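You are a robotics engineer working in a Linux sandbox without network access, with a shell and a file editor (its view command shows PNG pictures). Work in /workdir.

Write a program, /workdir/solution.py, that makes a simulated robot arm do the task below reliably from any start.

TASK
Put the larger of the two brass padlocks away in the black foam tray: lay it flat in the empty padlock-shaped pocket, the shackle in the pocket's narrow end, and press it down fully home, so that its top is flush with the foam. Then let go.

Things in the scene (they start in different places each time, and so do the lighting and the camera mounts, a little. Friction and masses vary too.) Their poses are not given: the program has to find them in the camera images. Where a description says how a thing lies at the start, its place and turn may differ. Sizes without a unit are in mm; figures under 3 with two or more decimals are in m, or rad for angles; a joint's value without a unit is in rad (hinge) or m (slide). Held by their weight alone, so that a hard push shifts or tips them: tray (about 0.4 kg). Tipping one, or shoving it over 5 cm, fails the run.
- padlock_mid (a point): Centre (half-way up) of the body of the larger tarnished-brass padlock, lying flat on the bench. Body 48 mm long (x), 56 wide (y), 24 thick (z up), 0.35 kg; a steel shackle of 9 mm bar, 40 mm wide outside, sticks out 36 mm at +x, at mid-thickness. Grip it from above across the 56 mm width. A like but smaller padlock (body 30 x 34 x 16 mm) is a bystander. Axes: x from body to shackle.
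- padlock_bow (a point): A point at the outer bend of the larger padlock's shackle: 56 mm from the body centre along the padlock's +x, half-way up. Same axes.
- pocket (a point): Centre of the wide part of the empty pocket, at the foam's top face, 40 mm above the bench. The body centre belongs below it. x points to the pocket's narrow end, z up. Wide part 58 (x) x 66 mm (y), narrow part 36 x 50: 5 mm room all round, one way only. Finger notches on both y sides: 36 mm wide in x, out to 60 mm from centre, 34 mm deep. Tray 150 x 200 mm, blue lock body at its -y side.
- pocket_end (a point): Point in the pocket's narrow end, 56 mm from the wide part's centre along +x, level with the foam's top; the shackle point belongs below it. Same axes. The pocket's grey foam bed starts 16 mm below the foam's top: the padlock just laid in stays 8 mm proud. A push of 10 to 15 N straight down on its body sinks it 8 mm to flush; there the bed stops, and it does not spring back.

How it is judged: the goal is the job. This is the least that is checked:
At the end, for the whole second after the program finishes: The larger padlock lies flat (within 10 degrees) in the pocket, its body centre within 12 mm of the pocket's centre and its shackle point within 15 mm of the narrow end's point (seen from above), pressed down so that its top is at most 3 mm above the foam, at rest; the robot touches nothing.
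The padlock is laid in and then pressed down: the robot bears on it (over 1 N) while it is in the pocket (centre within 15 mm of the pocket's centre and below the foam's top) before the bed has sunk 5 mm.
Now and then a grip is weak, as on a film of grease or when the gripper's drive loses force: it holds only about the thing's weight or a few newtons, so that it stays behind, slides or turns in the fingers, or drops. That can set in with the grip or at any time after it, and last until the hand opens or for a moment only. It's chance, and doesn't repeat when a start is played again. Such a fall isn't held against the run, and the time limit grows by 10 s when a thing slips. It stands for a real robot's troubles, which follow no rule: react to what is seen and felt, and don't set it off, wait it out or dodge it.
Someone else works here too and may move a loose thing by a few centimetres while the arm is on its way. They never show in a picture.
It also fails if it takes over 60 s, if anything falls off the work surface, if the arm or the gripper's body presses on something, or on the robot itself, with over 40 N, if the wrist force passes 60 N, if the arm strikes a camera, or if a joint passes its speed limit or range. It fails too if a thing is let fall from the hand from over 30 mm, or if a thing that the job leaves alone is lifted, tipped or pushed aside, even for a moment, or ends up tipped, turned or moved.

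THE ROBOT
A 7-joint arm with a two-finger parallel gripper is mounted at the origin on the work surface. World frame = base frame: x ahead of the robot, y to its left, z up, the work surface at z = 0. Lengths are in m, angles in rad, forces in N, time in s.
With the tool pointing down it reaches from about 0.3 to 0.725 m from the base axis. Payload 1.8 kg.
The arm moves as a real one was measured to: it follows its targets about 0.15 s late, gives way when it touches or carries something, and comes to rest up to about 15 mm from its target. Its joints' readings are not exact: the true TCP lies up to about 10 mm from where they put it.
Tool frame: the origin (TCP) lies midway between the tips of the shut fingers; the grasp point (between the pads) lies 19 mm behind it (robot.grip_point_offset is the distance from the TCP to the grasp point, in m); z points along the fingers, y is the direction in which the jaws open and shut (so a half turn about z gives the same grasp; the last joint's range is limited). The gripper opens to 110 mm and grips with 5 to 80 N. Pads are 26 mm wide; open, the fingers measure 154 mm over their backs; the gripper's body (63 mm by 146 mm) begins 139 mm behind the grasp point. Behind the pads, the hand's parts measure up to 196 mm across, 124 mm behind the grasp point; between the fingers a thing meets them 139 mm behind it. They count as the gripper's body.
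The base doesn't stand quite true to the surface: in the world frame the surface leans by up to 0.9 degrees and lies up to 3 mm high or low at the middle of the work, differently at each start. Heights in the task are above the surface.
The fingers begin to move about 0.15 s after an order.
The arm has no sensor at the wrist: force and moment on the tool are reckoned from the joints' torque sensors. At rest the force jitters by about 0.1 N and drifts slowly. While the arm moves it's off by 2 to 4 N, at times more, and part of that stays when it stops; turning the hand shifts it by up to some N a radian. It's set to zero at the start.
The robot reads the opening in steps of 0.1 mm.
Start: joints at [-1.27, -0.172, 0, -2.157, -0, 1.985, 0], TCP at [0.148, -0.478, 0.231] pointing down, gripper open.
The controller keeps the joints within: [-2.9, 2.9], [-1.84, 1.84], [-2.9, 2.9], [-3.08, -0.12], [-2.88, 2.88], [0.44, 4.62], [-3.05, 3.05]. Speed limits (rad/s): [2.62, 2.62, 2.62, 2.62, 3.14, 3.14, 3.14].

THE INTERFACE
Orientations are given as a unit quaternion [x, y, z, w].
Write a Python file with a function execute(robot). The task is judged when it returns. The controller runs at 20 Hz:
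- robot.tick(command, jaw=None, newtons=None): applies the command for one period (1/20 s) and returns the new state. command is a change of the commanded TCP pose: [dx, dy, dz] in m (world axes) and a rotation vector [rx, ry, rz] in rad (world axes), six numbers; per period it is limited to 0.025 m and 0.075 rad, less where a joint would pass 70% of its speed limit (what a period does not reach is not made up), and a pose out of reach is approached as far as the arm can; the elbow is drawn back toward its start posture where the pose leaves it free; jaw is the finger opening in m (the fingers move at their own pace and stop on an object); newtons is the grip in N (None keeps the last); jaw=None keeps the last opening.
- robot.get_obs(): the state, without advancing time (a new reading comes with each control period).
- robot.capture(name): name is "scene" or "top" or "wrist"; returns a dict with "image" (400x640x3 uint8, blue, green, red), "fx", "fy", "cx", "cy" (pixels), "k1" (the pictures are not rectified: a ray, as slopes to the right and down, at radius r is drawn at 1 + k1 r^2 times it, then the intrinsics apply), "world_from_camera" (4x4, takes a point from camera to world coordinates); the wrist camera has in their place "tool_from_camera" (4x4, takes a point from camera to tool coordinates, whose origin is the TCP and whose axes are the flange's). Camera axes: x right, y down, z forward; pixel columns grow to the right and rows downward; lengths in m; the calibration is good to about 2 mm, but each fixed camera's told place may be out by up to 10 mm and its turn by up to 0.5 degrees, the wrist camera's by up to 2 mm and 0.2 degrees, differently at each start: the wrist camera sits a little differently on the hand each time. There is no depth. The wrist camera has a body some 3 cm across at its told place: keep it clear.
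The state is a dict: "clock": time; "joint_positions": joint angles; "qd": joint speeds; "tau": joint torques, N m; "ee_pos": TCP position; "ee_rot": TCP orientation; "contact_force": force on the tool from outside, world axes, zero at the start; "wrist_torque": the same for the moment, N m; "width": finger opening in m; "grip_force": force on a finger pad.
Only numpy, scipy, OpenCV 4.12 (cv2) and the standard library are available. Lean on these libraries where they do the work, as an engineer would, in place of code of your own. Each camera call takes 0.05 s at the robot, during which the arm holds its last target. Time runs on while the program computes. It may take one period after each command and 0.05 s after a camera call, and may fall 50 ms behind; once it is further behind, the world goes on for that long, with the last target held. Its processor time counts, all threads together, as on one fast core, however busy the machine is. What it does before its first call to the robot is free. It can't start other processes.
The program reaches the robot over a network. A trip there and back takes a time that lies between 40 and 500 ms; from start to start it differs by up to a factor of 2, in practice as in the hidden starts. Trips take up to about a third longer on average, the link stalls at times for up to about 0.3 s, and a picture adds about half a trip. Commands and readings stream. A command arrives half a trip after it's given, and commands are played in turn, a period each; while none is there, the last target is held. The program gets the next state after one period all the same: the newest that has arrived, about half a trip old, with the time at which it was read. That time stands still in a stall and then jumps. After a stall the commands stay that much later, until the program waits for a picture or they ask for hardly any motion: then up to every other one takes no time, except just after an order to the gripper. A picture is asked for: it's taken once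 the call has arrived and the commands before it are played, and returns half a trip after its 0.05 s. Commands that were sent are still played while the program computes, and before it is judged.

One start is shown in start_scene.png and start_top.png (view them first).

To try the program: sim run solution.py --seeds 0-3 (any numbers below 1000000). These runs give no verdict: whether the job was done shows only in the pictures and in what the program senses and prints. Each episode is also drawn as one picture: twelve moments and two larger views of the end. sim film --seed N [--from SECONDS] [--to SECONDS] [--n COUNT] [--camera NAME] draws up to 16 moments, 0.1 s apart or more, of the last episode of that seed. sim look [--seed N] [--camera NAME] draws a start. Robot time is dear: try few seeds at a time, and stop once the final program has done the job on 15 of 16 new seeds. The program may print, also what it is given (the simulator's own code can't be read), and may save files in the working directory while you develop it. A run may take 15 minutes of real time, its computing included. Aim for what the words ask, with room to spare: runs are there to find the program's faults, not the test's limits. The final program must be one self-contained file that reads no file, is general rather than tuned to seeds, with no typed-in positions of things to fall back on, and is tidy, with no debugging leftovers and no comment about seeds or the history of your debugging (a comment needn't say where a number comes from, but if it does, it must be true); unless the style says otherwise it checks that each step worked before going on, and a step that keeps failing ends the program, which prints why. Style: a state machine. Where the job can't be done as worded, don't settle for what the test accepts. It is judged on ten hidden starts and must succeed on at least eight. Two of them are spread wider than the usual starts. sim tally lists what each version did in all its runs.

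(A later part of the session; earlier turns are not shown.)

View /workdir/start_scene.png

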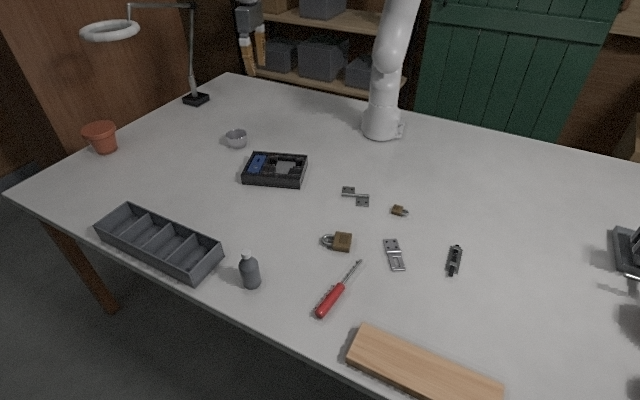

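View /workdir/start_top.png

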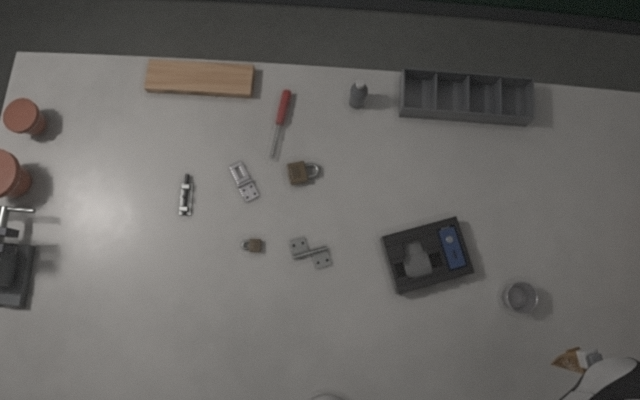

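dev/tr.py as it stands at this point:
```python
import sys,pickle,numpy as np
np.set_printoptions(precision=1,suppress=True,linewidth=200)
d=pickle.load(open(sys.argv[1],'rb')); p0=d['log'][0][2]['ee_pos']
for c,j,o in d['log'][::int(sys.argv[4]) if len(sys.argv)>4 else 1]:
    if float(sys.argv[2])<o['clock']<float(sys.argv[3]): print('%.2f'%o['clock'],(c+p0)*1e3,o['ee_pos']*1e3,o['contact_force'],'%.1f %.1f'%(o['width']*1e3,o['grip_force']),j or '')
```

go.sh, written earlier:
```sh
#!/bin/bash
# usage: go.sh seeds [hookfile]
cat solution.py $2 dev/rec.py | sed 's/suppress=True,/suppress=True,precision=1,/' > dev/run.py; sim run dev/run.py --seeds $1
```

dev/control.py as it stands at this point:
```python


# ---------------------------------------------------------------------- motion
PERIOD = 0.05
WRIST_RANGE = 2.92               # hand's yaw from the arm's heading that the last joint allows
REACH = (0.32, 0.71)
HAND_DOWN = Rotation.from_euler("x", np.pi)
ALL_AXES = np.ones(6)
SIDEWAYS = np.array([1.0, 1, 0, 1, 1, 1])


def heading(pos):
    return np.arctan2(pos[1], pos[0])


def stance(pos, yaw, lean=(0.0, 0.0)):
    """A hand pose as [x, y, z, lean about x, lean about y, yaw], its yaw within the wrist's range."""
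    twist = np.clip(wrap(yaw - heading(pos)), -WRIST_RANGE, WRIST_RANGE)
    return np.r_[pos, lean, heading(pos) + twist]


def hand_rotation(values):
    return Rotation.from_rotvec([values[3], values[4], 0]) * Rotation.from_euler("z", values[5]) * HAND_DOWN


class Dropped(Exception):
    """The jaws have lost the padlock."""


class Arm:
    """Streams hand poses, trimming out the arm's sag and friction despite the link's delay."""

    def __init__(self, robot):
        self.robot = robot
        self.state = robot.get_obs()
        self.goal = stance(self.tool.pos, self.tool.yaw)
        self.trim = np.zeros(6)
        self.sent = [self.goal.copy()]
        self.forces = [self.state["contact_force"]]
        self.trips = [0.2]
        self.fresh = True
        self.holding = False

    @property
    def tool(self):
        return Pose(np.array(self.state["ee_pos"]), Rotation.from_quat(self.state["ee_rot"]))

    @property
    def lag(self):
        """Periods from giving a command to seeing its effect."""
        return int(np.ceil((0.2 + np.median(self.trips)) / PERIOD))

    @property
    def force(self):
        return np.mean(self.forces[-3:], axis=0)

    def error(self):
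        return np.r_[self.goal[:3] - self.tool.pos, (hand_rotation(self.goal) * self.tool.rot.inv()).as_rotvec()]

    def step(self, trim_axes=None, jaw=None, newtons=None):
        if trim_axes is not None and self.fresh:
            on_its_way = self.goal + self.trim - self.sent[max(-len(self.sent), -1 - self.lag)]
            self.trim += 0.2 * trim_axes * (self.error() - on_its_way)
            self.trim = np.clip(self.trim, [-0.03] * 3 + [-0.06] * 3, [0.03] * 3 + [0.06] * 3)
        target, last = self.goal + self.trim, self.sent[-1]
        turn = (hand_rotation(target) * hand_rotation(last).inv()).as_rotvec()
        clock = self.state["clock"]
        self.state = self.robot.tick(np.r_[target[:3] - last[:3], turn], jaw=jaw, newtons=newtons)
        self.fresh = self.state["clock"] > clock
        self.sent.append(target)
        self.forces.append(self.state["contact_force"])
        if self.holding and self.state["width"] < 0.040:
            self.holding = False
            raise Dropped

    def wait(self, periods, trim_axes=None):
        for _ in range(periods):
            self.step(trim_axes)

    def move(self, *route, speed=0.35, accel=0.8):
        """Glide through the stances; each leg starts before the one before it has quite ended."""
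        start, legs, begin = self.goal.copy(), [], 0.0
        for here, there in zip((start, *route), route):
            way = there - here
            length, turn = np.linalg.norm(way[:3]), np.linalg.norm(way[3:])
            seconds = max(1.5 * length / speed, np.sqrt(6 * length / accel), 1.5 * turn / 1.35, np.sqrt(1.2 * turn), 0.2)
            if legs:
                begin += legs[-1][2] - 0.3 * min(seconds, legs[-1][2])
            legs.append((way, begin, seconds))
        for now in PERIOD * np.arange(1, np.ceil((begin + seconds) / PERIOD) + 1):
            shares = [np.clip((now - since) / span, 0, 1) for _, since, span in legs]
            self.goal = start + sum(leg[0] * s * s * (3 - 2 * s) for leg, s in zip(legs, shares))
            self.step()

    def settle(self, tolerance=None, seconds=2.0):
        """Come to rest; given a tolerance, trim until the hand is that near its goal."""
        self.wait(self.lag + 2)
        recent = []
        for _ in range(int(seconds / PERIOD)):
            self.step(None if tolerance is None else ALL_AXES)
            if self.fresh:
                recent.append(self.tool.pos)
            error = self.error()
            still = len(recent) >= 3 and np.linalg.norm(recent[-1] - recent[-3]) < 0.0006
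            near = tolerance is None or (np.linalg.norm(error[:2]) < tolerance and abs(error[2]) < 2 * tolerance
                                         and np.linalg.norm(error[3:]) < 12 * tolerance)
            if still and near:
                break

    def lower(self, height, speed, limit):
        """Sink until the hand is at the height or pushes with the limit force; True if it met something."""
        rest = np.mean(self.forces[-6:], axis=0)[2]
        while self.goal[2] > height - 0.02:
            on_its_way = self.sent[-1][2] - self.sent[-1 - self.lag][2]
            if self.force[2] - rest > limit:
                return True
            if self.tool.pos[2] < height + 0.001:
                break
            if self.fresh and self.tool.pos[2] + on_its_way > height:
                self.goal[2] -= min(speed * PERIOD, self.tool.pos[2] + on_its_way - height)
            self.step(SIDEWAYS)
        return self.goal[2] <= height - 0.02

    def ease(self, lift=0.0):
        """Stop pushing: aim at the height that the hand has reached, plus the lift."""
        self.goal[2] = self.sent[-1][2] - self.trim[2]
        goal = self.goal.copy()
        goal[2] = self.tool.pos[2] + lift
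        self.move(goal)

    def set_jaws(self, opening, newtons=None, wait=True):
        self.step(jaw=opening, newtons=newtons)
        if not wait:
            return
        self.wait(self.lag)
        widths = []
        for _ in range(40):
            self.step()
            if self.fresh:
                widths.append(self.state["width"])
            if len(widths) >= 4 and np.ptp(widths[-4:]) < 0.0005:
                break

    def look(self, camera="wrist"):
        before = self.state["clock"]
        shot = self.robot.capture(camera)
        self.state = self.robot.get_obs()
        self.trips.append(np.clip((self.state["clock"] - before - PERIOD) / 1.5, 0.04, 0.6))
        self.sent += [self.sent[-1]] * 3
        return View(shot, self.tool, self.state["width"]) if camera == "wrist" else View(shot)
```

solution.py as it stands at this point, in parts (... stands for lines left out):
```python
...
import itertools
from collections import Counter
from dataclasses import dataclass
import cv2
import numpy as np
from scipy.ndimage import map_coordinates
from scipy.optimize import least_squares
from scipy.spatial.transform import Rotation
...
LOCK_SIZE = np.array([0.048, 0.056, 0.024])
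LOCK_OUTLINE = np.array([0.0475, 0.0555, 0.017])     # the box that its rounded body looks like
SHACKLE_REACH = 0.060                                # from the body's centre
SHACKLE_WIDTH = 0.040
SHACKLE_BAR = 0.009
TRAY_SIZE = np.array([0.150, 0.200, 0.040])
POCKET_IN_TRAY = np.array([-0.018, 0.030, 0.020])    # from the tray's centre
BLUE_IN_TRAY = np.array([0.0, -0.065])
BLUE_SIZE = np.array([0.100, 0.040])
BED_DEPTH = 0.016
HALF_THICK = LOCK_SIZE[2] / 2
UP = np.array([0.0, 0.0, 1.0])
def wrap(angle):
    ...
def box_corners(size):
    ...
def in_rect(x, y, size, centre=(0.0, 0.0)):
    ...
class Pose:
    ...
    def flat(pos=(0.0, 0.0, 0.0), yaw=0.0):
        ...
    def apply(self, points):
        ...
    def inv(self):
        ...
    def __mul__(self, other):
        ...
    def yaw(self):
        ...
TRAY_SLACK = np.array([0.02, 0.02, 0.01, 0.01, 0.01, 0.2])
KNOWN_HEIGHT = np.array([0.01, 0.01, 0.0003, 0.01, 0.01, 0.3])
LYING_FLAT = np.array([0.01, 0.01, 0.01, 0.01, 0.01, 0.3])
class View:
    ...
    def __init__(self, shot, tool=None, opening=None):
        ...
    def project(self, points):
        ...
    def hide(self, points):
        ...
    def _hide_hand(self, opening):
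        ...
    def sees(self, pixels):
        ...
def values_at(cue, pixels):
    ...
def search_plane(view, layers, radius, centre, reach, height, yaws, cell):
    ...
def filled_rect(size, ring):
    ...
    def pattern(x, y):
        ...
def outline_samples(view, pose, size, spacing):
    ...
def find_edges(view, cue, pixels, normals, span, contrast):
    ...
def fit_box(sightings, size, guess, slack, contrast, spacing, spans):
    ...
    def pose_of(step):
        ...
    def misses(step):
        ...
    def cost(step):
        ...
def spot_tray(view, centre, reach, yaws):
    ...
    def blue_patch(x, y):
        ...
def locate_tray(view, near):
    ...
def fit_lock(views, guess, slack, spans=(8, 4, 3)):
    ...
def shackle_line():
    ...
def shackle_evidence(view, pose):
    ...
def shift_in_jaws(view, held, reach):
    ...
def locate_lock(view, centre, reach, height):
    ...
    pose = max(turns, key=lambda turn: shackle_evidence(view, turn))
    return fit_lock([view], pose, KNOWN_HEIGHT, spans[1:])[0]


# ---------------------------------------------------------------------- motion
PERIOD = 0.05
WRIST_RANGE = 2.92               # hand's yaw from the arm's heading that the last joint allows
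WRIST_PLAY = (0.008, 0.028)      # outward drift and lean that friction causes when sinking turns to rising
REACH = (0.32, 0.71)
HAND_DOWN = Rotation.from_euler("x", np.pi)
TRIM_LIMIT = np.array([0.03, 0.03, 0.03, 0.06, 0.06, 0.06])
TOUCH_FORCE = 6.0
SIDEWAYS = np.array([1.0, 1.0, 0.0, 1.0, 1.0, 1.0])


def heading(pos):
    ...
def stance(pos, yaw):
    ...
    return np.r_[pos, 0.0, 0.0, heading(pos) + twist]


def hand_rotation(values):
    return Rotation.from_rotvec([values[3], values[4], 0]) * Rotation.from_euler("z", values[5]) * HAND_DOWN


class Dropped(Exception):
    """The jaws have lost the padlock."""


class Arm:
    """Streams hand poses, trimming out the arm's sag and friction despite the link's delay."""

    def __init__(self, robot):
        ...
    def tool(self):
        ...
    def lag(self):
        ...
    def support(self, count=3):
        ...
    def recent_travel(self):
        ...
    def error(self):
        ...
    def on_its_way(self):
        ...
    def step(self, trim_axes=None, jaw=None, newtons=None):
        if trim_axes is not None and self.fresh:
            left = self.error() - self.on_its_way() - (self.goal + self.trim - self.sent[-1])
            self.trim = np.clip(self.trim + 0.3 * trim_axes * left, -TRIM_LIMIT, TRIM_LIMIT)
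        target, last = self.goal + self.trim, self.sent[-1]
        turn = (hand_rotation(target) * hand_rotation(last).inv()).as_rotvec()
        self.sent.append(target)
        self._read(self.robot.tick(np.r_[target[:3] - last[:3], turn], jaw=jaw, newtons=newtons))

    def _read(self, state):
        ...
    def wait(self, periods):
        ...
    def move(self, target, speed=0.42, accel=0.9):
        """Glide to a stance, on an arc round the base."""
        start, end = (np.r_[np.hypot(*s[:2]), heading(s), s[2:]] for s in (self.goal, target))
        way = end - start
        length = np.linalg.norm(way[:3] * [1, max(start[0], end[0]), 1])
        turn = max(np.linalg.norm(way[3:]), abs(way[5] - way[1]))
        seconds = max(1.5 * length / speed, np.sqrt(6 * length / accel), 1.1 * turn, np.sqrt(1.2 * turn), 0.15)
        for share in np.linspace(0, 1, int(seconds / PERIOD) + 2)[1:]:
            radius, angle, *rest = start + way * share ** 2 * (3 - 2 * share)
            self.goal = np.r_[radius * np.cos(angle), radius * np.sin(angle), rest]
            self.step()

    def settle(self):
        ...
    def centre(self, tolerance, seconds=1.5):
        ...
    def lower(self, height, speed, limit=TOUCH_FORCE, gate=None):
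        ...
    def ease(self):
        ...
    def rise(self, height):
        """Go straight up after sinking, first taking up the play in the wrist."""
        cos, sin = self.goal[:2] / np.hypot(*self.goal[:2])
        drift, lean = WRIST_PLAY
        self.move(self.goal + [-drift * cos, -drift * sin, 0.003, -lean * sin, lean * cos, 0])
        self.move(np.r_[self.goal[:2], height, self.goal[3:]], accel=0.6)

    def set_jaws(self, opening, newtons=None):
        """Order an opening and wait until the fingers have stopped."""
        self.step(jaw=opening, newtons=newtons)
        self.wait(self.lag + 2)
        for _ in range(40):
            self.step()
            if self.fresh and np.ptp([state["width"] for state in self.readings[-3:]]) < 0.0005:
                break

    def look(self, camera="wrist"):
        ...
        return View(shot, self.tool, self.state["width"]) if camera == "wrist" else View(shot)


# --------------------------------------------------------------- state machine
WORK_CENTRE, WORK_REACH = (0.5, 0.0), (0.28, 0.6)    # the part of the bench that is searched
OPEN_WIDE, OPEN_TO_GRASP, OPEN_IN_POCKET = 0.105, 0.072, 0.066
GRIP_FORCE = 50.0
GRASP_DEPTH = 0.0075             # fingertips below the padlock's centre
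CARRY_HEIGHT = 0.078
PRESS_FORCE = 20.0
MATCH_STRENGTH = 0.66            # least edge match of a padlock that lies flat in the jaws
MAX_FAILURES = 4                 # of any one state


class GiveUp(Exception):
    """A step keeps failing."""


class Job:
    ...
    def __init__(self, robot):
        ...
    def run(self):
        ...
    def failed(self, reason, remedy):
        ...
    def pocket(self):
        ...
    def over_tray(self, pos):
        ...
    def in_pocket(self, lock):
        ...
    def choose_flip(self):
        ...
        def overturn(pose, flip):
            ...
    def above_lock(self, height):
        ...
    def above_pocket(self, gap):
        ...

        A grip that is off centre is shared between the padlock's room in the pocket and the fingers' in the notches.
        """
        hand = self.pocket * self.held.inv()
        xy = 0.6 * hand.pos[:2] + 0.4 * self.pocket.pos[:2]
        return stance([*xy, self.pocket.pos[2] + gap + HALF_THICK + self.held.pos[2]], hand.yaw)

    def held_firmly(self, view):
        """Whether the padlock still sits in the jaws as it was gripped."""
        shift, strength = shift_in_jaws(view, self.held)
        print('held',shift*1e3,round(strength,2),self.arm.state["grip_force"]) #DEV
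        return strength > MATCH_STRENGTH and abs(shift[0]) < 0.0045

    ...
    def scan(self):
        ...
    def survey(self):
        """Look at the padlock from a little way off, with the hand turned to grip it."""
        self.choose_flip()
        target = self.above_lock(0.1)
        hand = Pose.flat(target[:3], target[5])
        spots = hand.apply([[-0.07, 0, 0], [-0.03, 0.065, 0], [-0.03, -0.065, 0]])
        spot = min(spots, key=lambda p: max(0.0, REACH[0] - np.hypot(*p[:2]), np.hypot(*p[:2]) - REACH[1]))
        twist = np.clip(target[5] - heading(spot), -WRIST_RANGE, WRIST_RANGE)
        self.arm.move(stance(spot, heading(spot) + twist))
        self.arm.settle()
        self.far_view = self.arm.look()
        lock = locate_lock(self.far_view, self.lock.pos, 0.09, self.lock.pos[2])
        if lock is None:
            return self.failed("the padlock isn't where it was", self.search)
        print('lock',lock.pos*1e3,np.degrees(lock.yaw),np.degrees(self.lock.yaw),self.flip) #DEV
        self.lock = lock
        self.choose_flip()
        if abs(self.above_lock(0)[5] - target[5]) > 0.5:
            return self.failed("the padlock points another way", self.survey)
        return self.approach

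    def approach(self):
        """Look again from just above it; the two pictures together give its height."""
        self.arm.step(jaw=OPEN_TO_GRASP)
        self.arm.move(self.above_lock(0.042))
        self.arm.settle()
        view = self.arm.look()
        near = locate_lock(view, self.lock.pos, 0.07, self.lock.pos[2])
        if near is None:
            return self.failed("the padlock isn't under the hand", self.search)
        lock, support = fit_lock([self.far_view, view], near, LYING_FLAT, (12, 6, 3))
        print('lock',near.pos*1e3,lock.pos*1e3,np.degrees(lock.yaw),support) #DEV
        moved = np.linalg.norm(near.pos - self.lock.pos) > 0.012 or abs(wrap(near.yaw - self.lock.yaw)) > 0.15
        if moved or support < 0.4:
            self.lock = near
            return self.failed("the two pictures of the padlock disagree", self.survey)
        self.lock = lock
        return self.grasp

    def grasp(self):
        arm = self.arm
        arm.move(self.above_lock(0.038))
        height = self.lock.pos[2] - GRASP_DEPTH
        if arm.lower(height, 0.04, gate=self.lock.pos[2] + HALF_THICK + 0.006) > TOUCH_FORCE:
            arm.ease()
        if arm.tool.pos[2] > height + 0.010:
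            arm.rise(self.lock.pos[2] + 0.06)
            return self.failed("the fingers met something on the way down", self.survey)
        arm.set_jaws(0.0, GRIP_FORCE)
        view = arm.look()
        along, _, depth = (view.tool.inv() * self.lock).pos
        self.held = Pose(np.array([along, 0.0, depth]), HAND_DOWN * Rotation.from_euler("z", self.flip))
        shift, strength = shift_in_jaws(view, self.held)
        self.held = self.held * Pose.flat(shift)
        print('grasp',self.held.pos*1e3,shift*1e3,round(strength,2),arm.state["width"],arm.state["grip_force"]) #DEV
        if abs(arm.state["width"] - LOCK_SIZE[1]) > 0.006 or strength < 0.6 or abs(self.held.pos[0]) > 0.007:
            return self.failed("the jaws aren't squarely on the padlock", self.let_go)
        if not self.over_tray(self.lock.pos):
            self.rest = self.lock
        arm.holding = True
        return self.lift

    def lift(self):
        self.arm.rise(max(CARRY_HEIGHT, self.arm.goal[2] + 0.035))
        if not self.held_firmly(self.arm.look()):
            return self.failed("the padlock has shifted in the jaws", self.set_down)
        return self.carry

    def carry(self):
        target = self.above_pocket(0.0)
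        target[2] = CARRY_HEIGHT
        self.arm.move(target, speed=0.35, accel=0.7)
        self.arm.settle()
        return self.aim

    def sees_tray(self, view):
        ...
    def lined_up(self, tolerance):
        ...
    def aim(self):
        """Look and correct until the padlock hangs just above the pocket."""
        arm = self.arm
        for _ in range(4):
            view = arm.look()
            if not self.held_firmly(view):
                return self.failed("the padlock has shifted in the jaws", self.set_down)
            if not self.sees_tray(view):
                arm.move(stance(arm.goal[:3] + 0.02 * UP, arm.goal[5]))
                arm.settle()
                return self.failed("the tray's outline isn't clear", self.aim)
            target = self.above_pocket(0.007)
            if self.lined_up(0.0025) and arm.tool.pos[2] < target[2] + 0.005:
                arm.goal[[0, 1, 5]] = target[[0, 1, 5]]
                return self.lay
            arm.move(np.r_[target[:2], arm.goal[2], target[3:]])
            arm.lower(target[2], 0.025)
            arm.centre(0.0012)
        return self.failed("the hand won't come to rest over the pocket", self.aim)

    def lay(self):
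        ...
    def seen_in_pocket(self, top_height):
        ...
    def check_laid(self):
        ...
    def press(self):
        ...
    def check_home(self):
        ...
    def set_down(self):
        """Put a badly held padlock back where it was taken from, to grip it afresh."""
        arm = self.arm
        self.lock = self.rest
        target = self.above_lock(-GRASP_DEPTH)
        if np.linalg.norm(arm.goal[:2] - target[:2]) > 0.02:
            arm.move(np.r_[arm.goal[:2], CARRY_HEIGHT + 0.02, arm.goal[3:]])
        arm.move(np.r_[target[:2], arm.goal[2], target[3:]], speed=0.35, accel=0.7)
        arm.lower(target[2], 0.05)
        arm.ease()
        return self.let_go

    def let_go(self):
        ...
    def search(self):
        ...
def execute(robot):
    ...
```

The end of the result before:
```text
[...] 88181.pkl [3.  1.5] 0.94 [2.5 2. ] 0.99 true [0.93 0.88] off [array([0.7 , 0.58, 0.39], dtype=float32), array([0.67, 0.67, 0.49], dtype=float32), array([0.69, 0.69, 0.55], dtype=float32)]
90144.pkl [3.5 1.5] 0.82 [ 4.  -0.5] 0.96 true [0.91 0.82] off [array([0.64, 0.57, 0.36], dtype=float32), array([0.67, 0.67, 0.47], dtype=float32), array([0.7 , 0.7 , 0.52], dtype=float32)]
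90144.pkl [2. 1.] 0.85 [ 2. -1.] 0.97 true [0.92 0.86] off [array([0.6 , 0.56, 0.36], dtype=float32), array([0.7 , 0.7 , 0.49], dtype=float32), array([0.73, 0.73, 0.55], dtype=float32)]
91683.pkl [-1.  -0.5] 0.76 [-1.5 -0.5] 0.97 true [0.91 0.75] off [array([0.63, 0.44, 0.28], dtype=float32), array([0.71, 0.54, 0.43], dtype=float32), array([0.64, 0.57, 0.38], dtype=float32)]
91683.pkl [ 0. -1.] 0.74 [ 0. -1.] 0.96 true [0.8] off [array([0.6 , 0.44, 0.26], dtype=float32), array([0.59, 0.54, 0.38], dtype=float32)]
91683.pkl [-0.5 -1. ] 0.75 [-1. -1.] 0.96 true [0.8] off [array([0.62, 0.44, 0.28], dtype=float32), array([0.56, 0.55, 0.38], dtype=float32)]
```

```bash
cd /workdir; python3 - <<'E'
s=open('solution.py').read()
def rep(a,b):
    global s
    assert s.count(a)==1,(s.count(a),a); s=s.replace(a,b)
def between(a,b,new):
    global s
    i=s.index(a); j=s.index(b,i); s=s[:i]+new+s[j:]
rep("WRIST_PLAY = (0.008, 0.028)      # outward drift and lean that friction causes when sinking turns to rising\n","")
rep('''class Dropped(''','''def sinking_trim(pos):
    """The outward shift and lean that make up for joint friction while the hand sinks at this place."""
    cos, sin = pos[:2] / np.hypot(*pos[:2])
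    return np.array([0.007 * cos, 0.007 * sin, 0.0, 0.023 * sin, -0.023 * cos, 0.0])


class Dropped(''')
rep('''        """Glide to a stance, on an arc round the base."""
''','''        """Glide to a stance, on an arc round the base; after a long way, arrive trimmed for sinking."""
        far = np.linalg.norm(target[:2] - self.goal[:2]) > 0.05
        trim, change = self.trim, far * (sinking_trim(target) - self.trim)
''')
rep('''            radius, angle, *rest = start + way * share ** 2 * (3 - 2 * share)
''','''            eased = share ** 2 * (3 - 2 * share)
            radius, angle, *rest = start + way * eased
            self.trim = trim + change * eased
''')
between("    def ease(","    def set_jaws",'''    def ease(self, lift=0.0):
        """Stop pushing: aim no lower than the hand has come, plus the lift."""
        self.move(np.r_[self.goal[:2], max(self.goal[2], self.tool.pos[2] + lift), self.goal[3:]])

    def rise(self, height):
        """Go straight up after sinking, first turning the friction's trim round."""
        self.move(self.goal - 1.4 * sinking_trim(self.goal) + np.r_[0.003 * UP, 0, 0, 0])
        self.move(np.r_[self.goal[:2], height, self.goal[3:]], accel=0.6)

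''')
rep("0.3 * trim_axes","0.25 * trim_axes")
between("    def held_firmly","    # States","")
rep("MATCH_STRENGTH = 0.66            # least edge match of a padlock that lies flat in the jaws\n","")
rep("GRASP_DEPTH = 0.0075             # fingertips below the padlock's centre","GRASP_DEPTH = 0.010              # fingertips below the padlock's centre")
between("    def grasp(self)","    def carry(",'''    def reach_down(self):
        """Lower the open fingers either side of the padlock; on the bench, feel for the surface."""
        arm = self.arm
        on_bench = not self.over_tray(self.lock.pos)
        height = self.lock.pos[2] - GRASP_DEPTH
        arm.move(self.above_lock(0.038))
        arm.lower(height - 0.010 * on_bench, 0.035, gate=self.lock.pos[2] + HALF_THICK + 0.008)
        reached = arm.tool.pos[2]
        arm.ease(0.004 * on_bench)
        if reached > height + 0.013:
            arm.rise(self.lock.pos[2] + 0.06)
            return self.failed("the fingers met something on the way down", self.survey)
        if on_bench:
            print('touch-est',1e3*(reached+HALF_THICK-self.lock.pos[2])) #DEV
            self.lock = self.rest = Pose.flat([*self.lock.pos[:2], reached + HALF_THICK], self.lock.yaw)
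        return self.grasp

    def grasp(self):
        arm = self.arm
        arm.set_jaws(0.0, GRIP_FORCE)
        view = arm.look()
        centred = Pose((view.tool.pos[2] - self.lock.pos[2]) * UP, HAND_DOWN * Rotation.from_euler("z", self.flip))
        shift, match = shift_in_jaws(view, centred, (0.008, 0.002))
        self.held = centred * Pose.flat([shift[0], 0.0, 0.0])
        print('grasp',self.held.pos*1e3,shift*1e3,round(match,2),arm.state["width"],arm.state["grip_force"]) #DEV
        if abs(arm.state["width"] - LOCK_SIZE[1]) > 0.006 or match < 0.6:
            return self.failed("the jaws aren't squarely on the padlock", self.let_go)
        if arm.state["grip_force"] < GRIP_FORCE / 3:
            return self.failed("the grip is weak", self.let_go)
        arm.holding = True
        return self.lift

    def lift(self):
        """Lift clear of the tray's height and see, against the bench, how the padlock hangs."""
        arm = self.arm
        arm.rise(max(CARRY_HEIGHT, arm.goal[2] + 0.035))
        shift, match = shift_in_jaws(arm.look(), self.held, (0.008, 0.003))
        print('held',shift*1e3,round(match,2),self.arm.state["grip_force"]) #DEV
        if match < 0.72 or abs(shift[0]) > 0.0035:
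            return self.failed("the padlock has shifted in the jaws", self.set_down)
        if arm.state["grip_force"] < GRIP_FORCE / 3:
            return self.failed("the grip has gone weak", self.set_down)
        self.held = self.held * Pose.flat([shift[0] / 2, shift[1], 0.0])
        return self.carry

''')
rep('''            if not self.held_firmly(view):
''','''            print('held',shift_in_jaws(view, self.held, (0.0025, 0.001)),self.arm.state["grip_force"]) #DEV
            if shift_in_jaws(view, self.held, (0.0025, 0.001))[1] < 0.62:
''')
rep('''            arm.lower(target[2], 0.025)
''','''            arm.lower(target[2], 0.025)
            if arm.tool.pos[2] > target[2] + 0.005:
                arm.ease()
                return self.failed("the padlock hangs too low in the jaws", self.set_down)
''')
rep("        self.lock = lock\n        return self.grasp","        self.lock = lock\n        return self.reach_down")
rep("        self.lock = self.rest\n","        if self.rest is None:\n            raise GiveUp(\"the padlock is badly held and there is no known place to put it down\")\n        self.lock = self.rest\n")
open('solution.py','w').write(s)
E
dev/go.sh 9,11,13,14
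```

```text
seed 9: ran (32.46 s, 0.38 s of it while the program computed)
  peaks (forces smoothed over 0.04 s; joint_speed as a share of its limit): {'wrist_N': 25.82, 'joint_speed': 0.4}; upsets: ['padlock was moved 22 mm at 5.1 s']
  printed:
      0.0 s  scan
      0.9 s  survey
    lock [505.4 382.1  11.8] -67.13941355977927 -68.85037981662046 0.0
      7.0 s  approach
    lock [503.6 382.1  11.8] [504.5 381.8  12.9] -66.89689267002657 0.7748344370860927
      8.9 s  reach_down
      low r 0.63 trim rad 6.9 tan 2.3 lean -21.9 roll 11.7 | err [ 0.9  0.4 -5.2 -2.   1.5  0. ] f 8.1
    touch-est -0.7170771839936138
     11.4 s  grasp
    grasp [ -1.5   0.  -10.5] [-1.5 -0.5  0. ] 0.78 0.053808 50.00093378694828
     12.4 s  lift
    held [ 0.  -0.5  0. ] 0.99 49.999297035410564
     13.9 s  carry
     17.6 s  aim
    held (array([0., 0., 0.]), np.float32(0.8349935)) 49.99915752487368
    tray [ 504.5 -273.3   24.2] 13.13634047147316 [ -3.3  -9.1 -18.9]
      low r 0.54 trim rad 6.6 tan 4.7 lean -25.6 roll 15.8 | err [ 1.5  1.3  2.9  1.6 -0.   1.6] f -0.8
    held (array([-0.,  0.,  0.]), np.float32(0.78015614)) 49.999292150585006
    tray [ 504.  -273.9   24.2] 13.093771164934763 [-0.9 -1.9 -0.8]
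     20.0 s  lay
      low r 0.54 trim rad 5.3 tan 2.2 lean -22.8 roll 8.4 | err [-1.   0.  -4.8 -3.1  4.2  1.6] f 6.2
    lay 0.25125236454824273
     24.6 s  check_laid
    placed [-1.5 -1.3 -4. ] -0.3603692127363386 tray [ 504.1 -273.4   24. ] 13.119622657567708
     25.4 s  press
      low r 0.54 trim rad 4.8 tan -2.3 lean -16.1 roll -8.6 | err [  0.7  -1.  -25.7  -2.3  -0.9  -5.1] f 20.1
             pushed with 20 N; fingertips -1.4 mm from the foam's top
     30.1 s  check_home
    placed [  1.8  -4.1 -11.9] -0.04059280617683032 tray [ 504.  -273.5   23.9] 13.098028877157539
    The padlock lies flush in its pocket.
    /workdir/data/r_921809117.pkl
seed 11: ran (28.0 s, 0.23 s of it while the program computed)
  peaks (forces smoothed over 0.04 s; joint_speed as a share of its limit): {'wrist_N': 23.43, 'joint_speed': 0.31}
  printed:
      0.0 s  scan
      0.8 s  survey
    lock [563.9 165.5  11.8] 135.11219976404362 137.12777115167415 0.0
      5.9 s  approach
    lock [562.7 169.   11.4] [565.3 165.3   0.8] 135.242663954669 0.8601398601398601
      7.5 s  reach_down
      low r 0.59 trim rad 6.6 tan 1.5 lean -25.3 roll 3.9 | err [ -0.2  -0.3 -12.6  -0.8   0.6   1.2] f 6.4
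    touch-est 10.075087775236199
      9.7 s  grasp
    grasp [  5.5   0.  -11.2] [ 5.5 -0.5  0. ] 0.84 0.053808 50.23947354026063
     10.5 s  lift
    held [-1.  0.  0.] 0.97 49.96491107273471
     11.9 s  carry
     15.4 s  aim
    held (array([0., 0., 0.]), np.float32(0.8903126)) 49.96481926059516
    tray [ 406.6 -255.4   19.9] -21.159198702968144 [ 11.9  -9.8 -25.2]
      low r 0.45 trim rad 9.2 tan 2.3 lean -19.1 roll 11.6 | err [ 0.   0.7  2.2  1.8 -3.5 -1.4] f 0.1
    held (array([0., 0., 0.]), np.float32(0.866974)) 49.96490304907638
    tray [ 407.  -254.5   19.2] -21.174814077625665 [-0.1  1.7 -1.5]
     17.7 s  lay
      low r 0.45 trim rad 5.5 tan 2.5 lean -22.4 roll 12.8 | err [-2.   0.8 -4.5  2.   5.1 -0. ] f 6.5
    lay 1.6865449706724502
     21.1 s  check_laid
    placed [ 1.2 -1.1 -3.9] 0.2592528930435033 tray [ 406.7 -254.6   19. ] -21.199217047410823
     21.7 s  press
      low r 0.46 trim rad 7.2 tan 0.3 lean -10.7 roll 3.4 | err [ -0.4  -0.7 -22.3  -5.   -4.9   1. ] f 20.6
             pushed with 21 N; fingertips +0.5 mm from the foam's top
     25.9 s  check_home
    placed [  2.   -1.  -11.9] 0.12650650751058057 tray [ 408.9 -256.4   18.7] -21.853604046345485
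    The padlock lies flush in its pocket.
    /workdir/data/r_921808657.pkl
seed 13: ran (31.82 s, 0.23 s of it while the program computed)
  peaks (forces smoothed over 0.04 s; joint_speed as a share of its limit): {'wrist_N': 20.81, 'joint_speed': 0.38}; upsets: ['padlock was moved 32 mm at 4.1 s']
  printed:
      0.0 s  scan
      0.8 s  survey
    lock [678.6   6.8  11.8] 140.09997513046727 139.4652477320136 0.0
      6.0 s  approach
    lock [678.2   8.2  11.7] [680.3   5.8   5.2] 140.10791884363718 0.958041958041958
      7.5 s  reach_down
      low r 0.68 trim rad 6.8 tan 1.7 lean -25.5 roll 7.1 | err [ -0.   -0.2 -15.7  -0.4   0.2   0.5] f 7.4
    touch-est 7.921188978248088
      9.9 s  grasp
    grasp [  4.5   0.  -11.4] [ 4.5 -1.   0. ] 0.81 0.053808 50.41883910915203
     10.8 s  lift
    held [-0.5 -1.   0. ] 0.96 49.99846577495191
     12.3 s  carry
     16.0 s  aim
    held (array([0., 0., 0.]), np.float32(0.925699)) 49.99839594169316
    tray [ 626.2 -181.    22.2] -10.585242577364717 [ -5.7 -16.1 -21.6]
      low r 0.63 trim rad 5.9 tan -1.7 lean -23.3 roll -5.2 | err [ 1.5 -2.1  2.5 -0.9  2.4 -0.7] f 1.8
    held (array([0., 0., 0.]), np.float32(0.8119733)) 49.99853580193303
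    tray [ 626.5 -180.8   21.9] -10.48427738442593 [-0.1 -0.  -1.1]
     19.5 s  lay
      low r 0.63 trim rad 7.5 tan -1.9 lean -18.8 roll -8.7 | err [-1.3  0.4 -5.6  0.4 -0.2  0.3] f 6.3
    lay -0.041852445994725734
     24.3 s  check_laid
    placed [ 2.4 -0.6 -4.1] 0.7421145587525243 tray [ 625.8 -181.2   21.8] -10.610055837071663
     25.2 s  press
      low r 0.63 trim rad 7.8 tan -2.1 lean -12.4 roll -10.0 | err [  2.7  -0.5 -21.9  -2.2 -11.5   0.1] f 21.1
             pushed with 21 N; fingertips -1.2 mm from the foam's top
     29.6 s  check_home
    placed [  2.7  -0.5 -12. ] 0.3642540938685431 tray [ 627.4 -181.9   21.6] -11.091663086621587
    The padlock lies flush in its pocket.
    /workdir/data/r_921808984.pkl
seed 14: ran (40.23 s, 0.34 s of it while the program computed)
  peaks (forces smoothed over 0.04 s; joint_speed as a share of its limit): {'wrist_N': 22.33, 'joint_speed': 0.24}
  printed:
      0.0 s  scan
      0.8 s  survey
    lock [531.2 172.5  11.8] 133.75851138178984 135.07746386698363 0.0
      5.9 s  approach
    lock [531.  174.9  11.6] [532.2 172.4   5.1] 133.56667647621444 0.773972602739726
      7.6 s  reach_down
      low r 0.56 trim rad 6.5 tan 1.6 lean -25.3 roll 3.1 | err [ -0.3  -0.3 -14.1  -1.    0.7  -0.3] f 8.4
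    touch-est 8.065973367717872
      9.9 s  grasp
    grasp [  4.    0.  -11.2] [4. 0. 0.] 0.81 0.054150000000000004 24.51754006554836
     10.9 s  lift
             the padlock slipped out of the jaws
     11.9 s  search
     13.7 s  survey
    lock [522.7 165.7  11.8] 126.25532305024352 125.5158266701603 0.0
     15.4 s  approach
    lock [523.2 167.4  11.7] [523.4 166.1   8.9] 126.2578921374984 0.82
     17.1 s  reach_down
      low r 0.55 trim rad 6.4 tan -0.1 lean -25.0 roll -1.8 | err [ -0.3  -0.2 -11.9  -1.9   0.3   0.6] f 7.3
    touch-est 3.3172876442734927
     19.5 s  grasp
    grasp [  3.    0.  -10.5] [ 3.  -0.5  0. ] 0.8 0.053124000000000005 50.11456930758868
     20.4 s  lift
    held [-0.5  0.   0. ] 0.98 49.994225998998445
     21.9 s  carry
     24.7 s  aim
    held (array([ 0., -0.,  0.]), np.float32(0.85672253)) 49.99410557145893
    tray [ 619.7 -308.6   25.9] 16.854593896577097 [ -2.5 -16.4 -17.2]
      low r 0.66 trim rad 2.2 tan -2.6 lean 8.5 roll -10.4 | err [-0.  -1.9  4.4 -3.1 -3.8 -0.9] f -0.4
    held (array([0., 0., 0.]), np.float32(0.8333598)) 49.994066415038105
    tray [ 618.6 -309.6   25.7] 16.851559524338857 [ 0.6 -1.6  0.4]
     28.6 s  lay
      low r 0.66 trim rad 4.6 tan -1.6 lean -23.6 roll -9.2 | err [-0.9  0.7  0.7  0.6  0.7  0.2] f 3.9
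    lay -0.5153595871816262
     32.5 s  check_laid
    placed [-0.3 -1.2 -4.1] -1.3559291620659297 tray [ 618.7 -309.6   25.5] 16.872903148982672
     33.3 s  press
      low r 0.66 trim rad 8.1 tan -2.4 lean -13.4 roll -11.3 | err [  2.9  -1.1 -24.4  -4.6 -10.6   0.9] f 20.8
             pushed with 21 N; fingertips -3.4 mm from the foam's top
     38.0 s  check_home
    placed [  3.1  -4.3 -12.1] -1.895372341132369 tray [ 618.6 -309.8   25.3] 16.79236089335445
    The padlock lies flush in its pocket.
    /workdir/data/r_921810967.pkl
seed 9 drawn, picture: /workdir/pics/film_18_9.png
seed 11 drawn, picture: /workdir/pics/film_18_11.png
seed 13 drawn, picture: /workdir/pics/film_18_13.png
seed 14 drawn, picture: /workdir/pics/film_18_14.png
4 run
```

```bash
cd /workdir; python3 dev/tr.py data/r_921810967.pkl 10.2 12.2 1;  python3 dev/tr.py data/r_921810967.pkl 24.4 32.5 2
```

View /workdir/pics/film_18_14.png

```text
10.22 [537.9 176.    5.2] [533.1 173.2   2. ] [-0.2  0.9  1. ] 67.3 0.3 
10.26 [537.9 176.    5.2] [533.3 173.3   2. ] [-1.  -1.4  2.7] 55.1 11.3 
10.31 [537.9 176.    5.2] [533.3 173.3   2. ] [-0.1  1.   1.1] 53.8 50.1 
10.36 [537.9 176.    5.2] [533.3 173.3   2. ] [-0.8  0.5  1.7] 53.8 50.1 
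10.42 [537.9 176.    5.2] [533.3 173.3   2. ] [-0.8  0.3  1.9] 53.8 50.1 
10.46 [537.9 176.    5.2] [533.3 173.3   2. ] [-0.4  0.8  1. ] 53.2 50.6 
10.51 [537.9 176.    5.2] [533.3 173.3   1.9] [-0.5  0.6  1.6] 54.0 26.7 
10.56 [537.9 176.    5.2] [533.3 173.3   2. ] [-0.5  0.5  1.9] 54.2 24.8 
10.62 [537.9 176.    5.2] [533.3 173.3   2. ] [-0.3  0.5  1.8] 54.2 24.5 
10.97 [537.2 175.8   5.4] [533.3 173.3   2. ] [-0.3  1.3  1.7] 54.2 24.5 
11.02 [535.5 175.2   6. ] [533.2 173.3   1.9] [-0.3  1.3  1.6] 54.2 24.5 
11.07 [533.2 174.5   6.7] [533.3 173.3   2. ] [-0.3  1.3  1.5] 54.2 24.5 
11.12 [531.  173.8   7.4] [533.3 173.3   2. ] [-0.3  1.3  1.5] 54.2 24.5 
11.18 [529.3 173.2   8. ] [533.2 173.3   1.9] [-0.4  1.4  1.4] 54.2 24.5 
11.22 [528.6 173.    8.2] [533.3 173.3   2. ] [-0.4  1.4  1.3] 54.2 24.5 
11.28 [528.6 173.    8.9] [533.3 173.3   2. ] [-0.1  1.5  0.7] 54.2 24.5 
11.32 [528.6 173.   10.9] [533.3 173.3   2. ] [-0.2  1.4  0.3] 54.2 24.5 
11.37 [528.6 173.   13.9] [533.3 173.3   2. ] [-0.   1.3 -0.2] 54.2 24.5 
11.42 [528.6 173.   18. ] [533.3 173.3   2. ] [-0.   1.4 -0.7] 54.2 24.5 
11.47 [528.6 173.   22.8] [533.3 173.3   2.1] [ 0.1  1.3 -0.8] 54.2 24.5 
11.52 [528.6 173.   28.1] [533.3 173.3   2.1] [-0.1  1.2 -1.1] 54.2 24.5 
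11.57 [528.6 173.   34. ] [533.3 173.2   2.2] [ 0.5  1.1 -2.6] 54.2 24.5 
11.62 [528.6 173.   40. ] [533.2 173.3   2.5] [ 1.   1.2 -3. ] 54.2 24.5 
11.68 [528.6 173.   46.2] [533.2 173.2   3.8] [ 0.2  1.5 -4.7] 54.0 24.5 
11.72 [528.6 173.   52.2] [533.2 173.2   5.7] [ 0.4  0.7 -4.9] 53.9 24.5 
11.77 [528.6 173.   58.1] [533.3 173.1   9.1] [-0.8  0.6 -5.9] 53.7 24.5 
11.82 [528.6 173.   63.4] [533.4 173.   13.9] [ 0.4  1.  -5.1] 53.4 24.5 
11.87 [528.6 173.   68.2] [533.6 172.9  19.8] [-1.1  1.9 -3.9] 52.1 24.5 
11.93 [528.6 173.   72.2] [535.1 173.5  28. ] [-0.5  2.3 -3.2] 29.5 0.0 
11.97 [528.6 173.   72.2] [536.3 173.9  34.8] [ 0.4  1.8 -1.7] 12.3 0.0 0.105
12.03 [528.6 173.   73.1] [536.7 174.   44.2] [ 1.   2.7 -1.1] 3.6 0.0 
12.07 [528.6 173.   75.1] [536.5 173.7  51.8] [-0.7  1.1 -0.8] 1.3 0.0 
12.12 [528.6 173.   77.1] [536.  173.4  57.6] [0.8 1.9 0.1] 0.6 0.0 
12.17 [528.6 173.   78. ] [535.4 173.   63.5] [-0.1  1.7 -2. ] 0.5 0.0 
24.48 [ 593.4 -270.4   78. ] [ 592.1 -272.1   72.1] [ 0.4  0.2 -5.4] 53.1 50.0 
24.58 [ 593.4 -270.4   78. ] [ 593.1 -270.1   71.8] [ 0.6 -0.7 -4.3] 53.1 50.0 
24.69 [ 593.4 -270.4   78. ] [ 593.5 -269.9   71.5] [ 0.6 -0.4 -4.1] 53.1 50.0 
25.10 [ 594.2 -273.2   78. ] [ 594.7 -268.8   70.9] [-0.3  1.  -4. ] 53.1 50.0 
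25.19 [ 595.9 -279.4   78. ] [ 594.7 -268.9   70.9] [-0.5  0.9 -4.2] 53.1 50.0 
25.30 [ 597.6 -285.5   78. ] [ 594.8 -269.    71. ] [-0.6  1.1 -4.3] 53.1 50.0 
25.39 [ 598.3 -288.4   78. ] [ 595.  -270.1   71.5] [-1.4  1.3 -6.2] 53.1 50.0 
25.49 [ 594.9 -287.    75.5] [ 595.4 -274.2   72.7] [-1.4  3.6 -5.6] 53.1 50.0 
25.59 [ 593.2 -285.6   73. ] [ 596.2 -281.3   73.9] [-0.8  1.8 -4.6] 53.1 50.0 
25.70 [ 592.7 -284.7   70.5] [ 596.8 -287.4   73.7] [ 0.2  1.5 -4.4] 53.1 50.0 
25.79 [ 593.  -284.6   68. ] [ 595.3 -287.5   71.5] [-0.7  0.4 -4. ] 53.1 50.0 
25.88 [ 593.6 -285.6   65.5] [ 594.  -284.5   68.4] [ 0.9 -0.2 -4.8] 53.1 50.0 
25.99 [ 593.1 -287.1   63. ] [ 593.6 -281.2   65. ] [ 0.4  0.7 -3.5] 53.1 50.0 
26.10 [ 592.3 -288.3   61.8] [ 593.8 -280.5   62.2] [ 1.  -0.2 -3. ] 53.1 50.0 
26.19 [ 591.7 -288.7   61.7] [ 593.3 -281.6   60.2] [ 1.6  0.6 -2.9] 53.1 50.0 
26.30 [ 592.  -288.5   61.4] [ 591.9 -283.7   57.8] [ 2.  -0.1 -3.8] 53.1 50.0 
26.40 [ 592.8 -288.    61.1] [ 590.6 -285.4   55.9] [ 1.6  1.1 -4.4] 53.1 50.0 
26.49 [ 593.5 -287.6   60. ] [ 590.2 -286.3   55.4] [ 0.7  0.  -4.3] 53.1 50.0 
26.60 [ 593.6 -287.7   60. ] [ 590.9 -286.    55.6] [ 1.6  1.4 -3.6] 53.1 50.0 
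26.69 [ 593.2 -288.    59.6] [ 591.6 -285.    55.7] [ 1.9  0.3 -4.1] 53.1 50.0 
26.79 [ 592.9 -288.5   59.5] [ 592.  -283.8   55.4] [-0.1  0.4 -4.6] 53.1 50.0 
26.89 [ 592.9 -289.    59.5] [ 591.9 -283.5   54.9] [-1.6  0.1 -4. ] 53.1 50.0 
26.99 [ 593.3 -289.2   59.5] [ 591.5 -284.    54.5] [-0.8  0.2 -4.3] 53.1 50.0 
27.09 [ 593.7 -289.1   59.5] [ 590.9 -284.9   54.3] [ 0.5 -0.2 -5.1] 53.1 50.0 
27.20 [ 593.9 -288.9   59.5] [ 590.5 -285.5   54.2] [ 1.3  0.3 -4.2] 53.1 50.0 
27.29 [ 594.1 -288.7   59.5] [ 590.4 -285.6   54.1] [ 1.7  0.7 -4.6] 53.1 50.0 
27.39 [ 594.4 -288.9   59.5] [ 590.5 -285.2   53.9] [ 2.3  1.  -5.1] 53.1 50.0 
27.49 [ 594.6 -289.2   59.5] [ 590.6 -284.7   53.8] [ 2.4  0.9 -4.3] 53.1 50.0 
27.59 [ 594.8 -289.5   59.5] [ 590.8 -284.3   53.7] [ 2.   0.8 -4.4] 53.1 50.0 
27.70 [ 595.  -289.7   59.5] [ 590.7 -284.3   53.6] [ 1.4  0.7 -4.2] 53.1 50.0 
27.80 [ 595.2 -289.8   59.5] [ 590.5 -284.6   53.5] [-0.1  1.  -4. ] 53.1 50.0 
27.90 [ 595.5 -289.8   59.5] [ 590.4 -284.9   53.5] [ 0.   0.8 -4. ] 53.1 50.0 
28.00 [ 595.8 -289.8   59.5] [ 590.3 -285.1   53.5] [ 0.1  0.5 -4.1] 53.1 50.0 
28.09 [ 596.2 -289.9   59.5] [ 590.3 -285.    53.4] [ 0.1  0.3 -4.2] 53.1 50.0 
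28.19 [ 596.4 -290.    59.5] [ 590.4 -284.8   53.4] [ 0.1  0.7 -4.2] 53.1 50.0 
28.28 [ 596.6 -290.2   59.5] [ 590.4 -284.7   53.3] [ 0.6  0.5 -4.2] 53.1 50.0 
28.69 [ 596.1 -291.4   58.2] [ 590.3 -284.8   53.1] [ 0.7  0.8 -3.7] 53.1 50.0 
28.79 [ 596.7 -291.6   55.7] [ 590.3 -284.8   53.2] [ 0.8  0.6 -4. ] 53.1 50.0 
28.90 [ 597.  -291.7   53.2] [ 590.3 -284.8   53.2] [ 1.   0.6 -3.6] 53.1 50.0 
28.99 [ 597.2 -291.8   50.7] [ 590.2 -285.2   53.2] [ 1.4  0.4 -4.3] 53.1 50.0 
29.10 [ 597.3 -291.5   48.2] [ 590.3 -286.3   52.6] [ 0.3  0.5 -2.7] 53.1 50.0 
29.19 [ 597.1 -291.5   45.7] [ 590.7 -286.8   50.8] [ 0.8  0.6 -3.5] 53.1 50.0 
29.30 [ 597.  -291.4   43.2] [ 591.3 -286.9   47.6] [ 1.1  0.5 -3.8] 53.1 50.0 
29.39 [ 596.8 -291.4   40.7] [ 591.7 -286.7   44.7] [-0.4  1.  -3.1] 53.1 50.0 
29.50 [ 596.6 -291.4   38.2] [ 592.1 -286.7   41.8] [-0.1  0.7 -1.8] 53.1 50.0 
29.60 [ 596.3 -291.4   35.7] [ 592.3 -286.9   39.4] [ 0.5  0.7 -2.7] 53.1 50.0 
29.70 [ 596.1 -291.2   34.8] [ 592.1 -287.    37. ] [ 0.5  1.2 -3.4] 53.1 50.0 
29.79 [ 596.  -291.    34.6] [ 591.8 -287.1   34.7] [ 0.6  1.3 -3.1] 53.1 50.0 
29.89 [ 596.  -290.9   34.6] [ 591.5 -287.    32.3] [ 1.  -1.  -4.1] 53.1 50.0 
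30.00 [ 596.  -290.9   34.2] [ 591.3 -287.    30.5] [-0.9  0.7 -1.5] 53.1 50.0 
30.09 [ 595.9 -290.8   33. ] [ 591.8 -287.2   30.6] [ 0.2  1.3 -3.2] 53.1 50.0 
30.20 [ 595.6 -290.6   32.8] [ 592.  -287.1   30.7] [ 0.1  0.6 -3.3] 53.1 50.0 
30.29 [ 595.2 -290.5   32.5] [ 592.1 -287.1   30.6] [-0.2  0.7 -3.3] 53.1 50.0 
30.39 [ 595.1 -290.4   32.5] [ 592.  -287.1   30.4] [-0.7  1.3 -2. ] 53.1 50.0 
30.49 [ 595.  -290.3   32. ] [ 592.  -287.1   30.3] [-0.9  1.1 -1.4] 53.1 50.0 
30.59 [ 594.9 -290.2   31.1] [ 592.  -287.1   30.3] [-0.5  1.1 -1.1] 53.1 50.0 
30.70 [ 594.7 -290.1   30.7] [ 592.  -287.1   30.3] [-0.4  1.1 -0.8] 53.1 50.0 
30.79 [ 594.5 -289.9   30.7] [ 591.9 -287.1   30.2] [-0.1  1.2 -0.1] 53.1 50.0 
30.90 [ 594.4 -289.9   30.7] [ 591.9 -287.1   30.1] [-0.6  1.3  1.1] 53.1 50.0 
30.99 [ 594.4 -289.9   30.7] [ 591.9 -287.1   30.1] [-0.3  1.4  1.6] 53.1 50.1 
31.09 [ 594.4 -289.9   30.7] [ 591.9 -287.1   30. ] [-0.3  1.3  1.7] 53.1 50.1 
31.19 [ 594.4 -289.9   30.7] [ 591.9 -287.1   30. ] [-0.3  1.3  1.7] 53.1 50.1 
31.30 [ 594.4 -289.9   30.7] [ 591.9 -287.1   30. ] [-0.4  1.3  1.7] 53.1 50.1 
31.39 [ 594.4 -289.9   30.7] [ 592.1 -286.9   30. ] [0.7 1.6 0.9] 62.6 0.0 
31.50 [ 594.4 -289.9   30.7] [ 592.6 -286.9   30. ] [0.6 1.3 0.5] 65.7 0.0 
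31.59 [ 594.4 -289.9   30.7] [ 592.7 -286.9   29.9] [0.5 1.8 0.9] 66.0 0.0 
31.69 [ 592.1 -288.8   31.5] [ 592.6 -287.    30. ] [0.5 1.9 1. ] 66.0 0.0 
31.80 [ 587.9 -286.7   33. ] [ 592.7 -287.    29.9] [0.7 2.1 0.9] 66.0 0.0 
31.89 [ 585.6 -285.6   33.7] [ 592.7 -287.    30. ] [0.6 1.8 1.1] 66.0 0.0 
31.99 [ 585.6 -285.6   36.2] [ 592.7 -286.9   29.9] [0.7 2.5 0.6] 66.0 0.0 
32.09 [ 585.6 -285.6   42.6] [ 592.7 -286.8   29.9] [0.5 1.9 0.8] 66.0 0.0 
32.19 [ 585.6 -285.6   51.1] [ 592.8 -286.7   29.9] [-0.2  1.1  0.9] 66.0 0.0 
32.29 [ 585.6 -285.6   60.1] [ 593.  -286.8   30.4] [ 0.9  1.7 -0.2] 66.0 0.0 
32.39 [ 585.6 -285.6   67.8] [ 594.  -287.2   33.8] [-0.6  1.1 -3.2] 66.0 0.0
```

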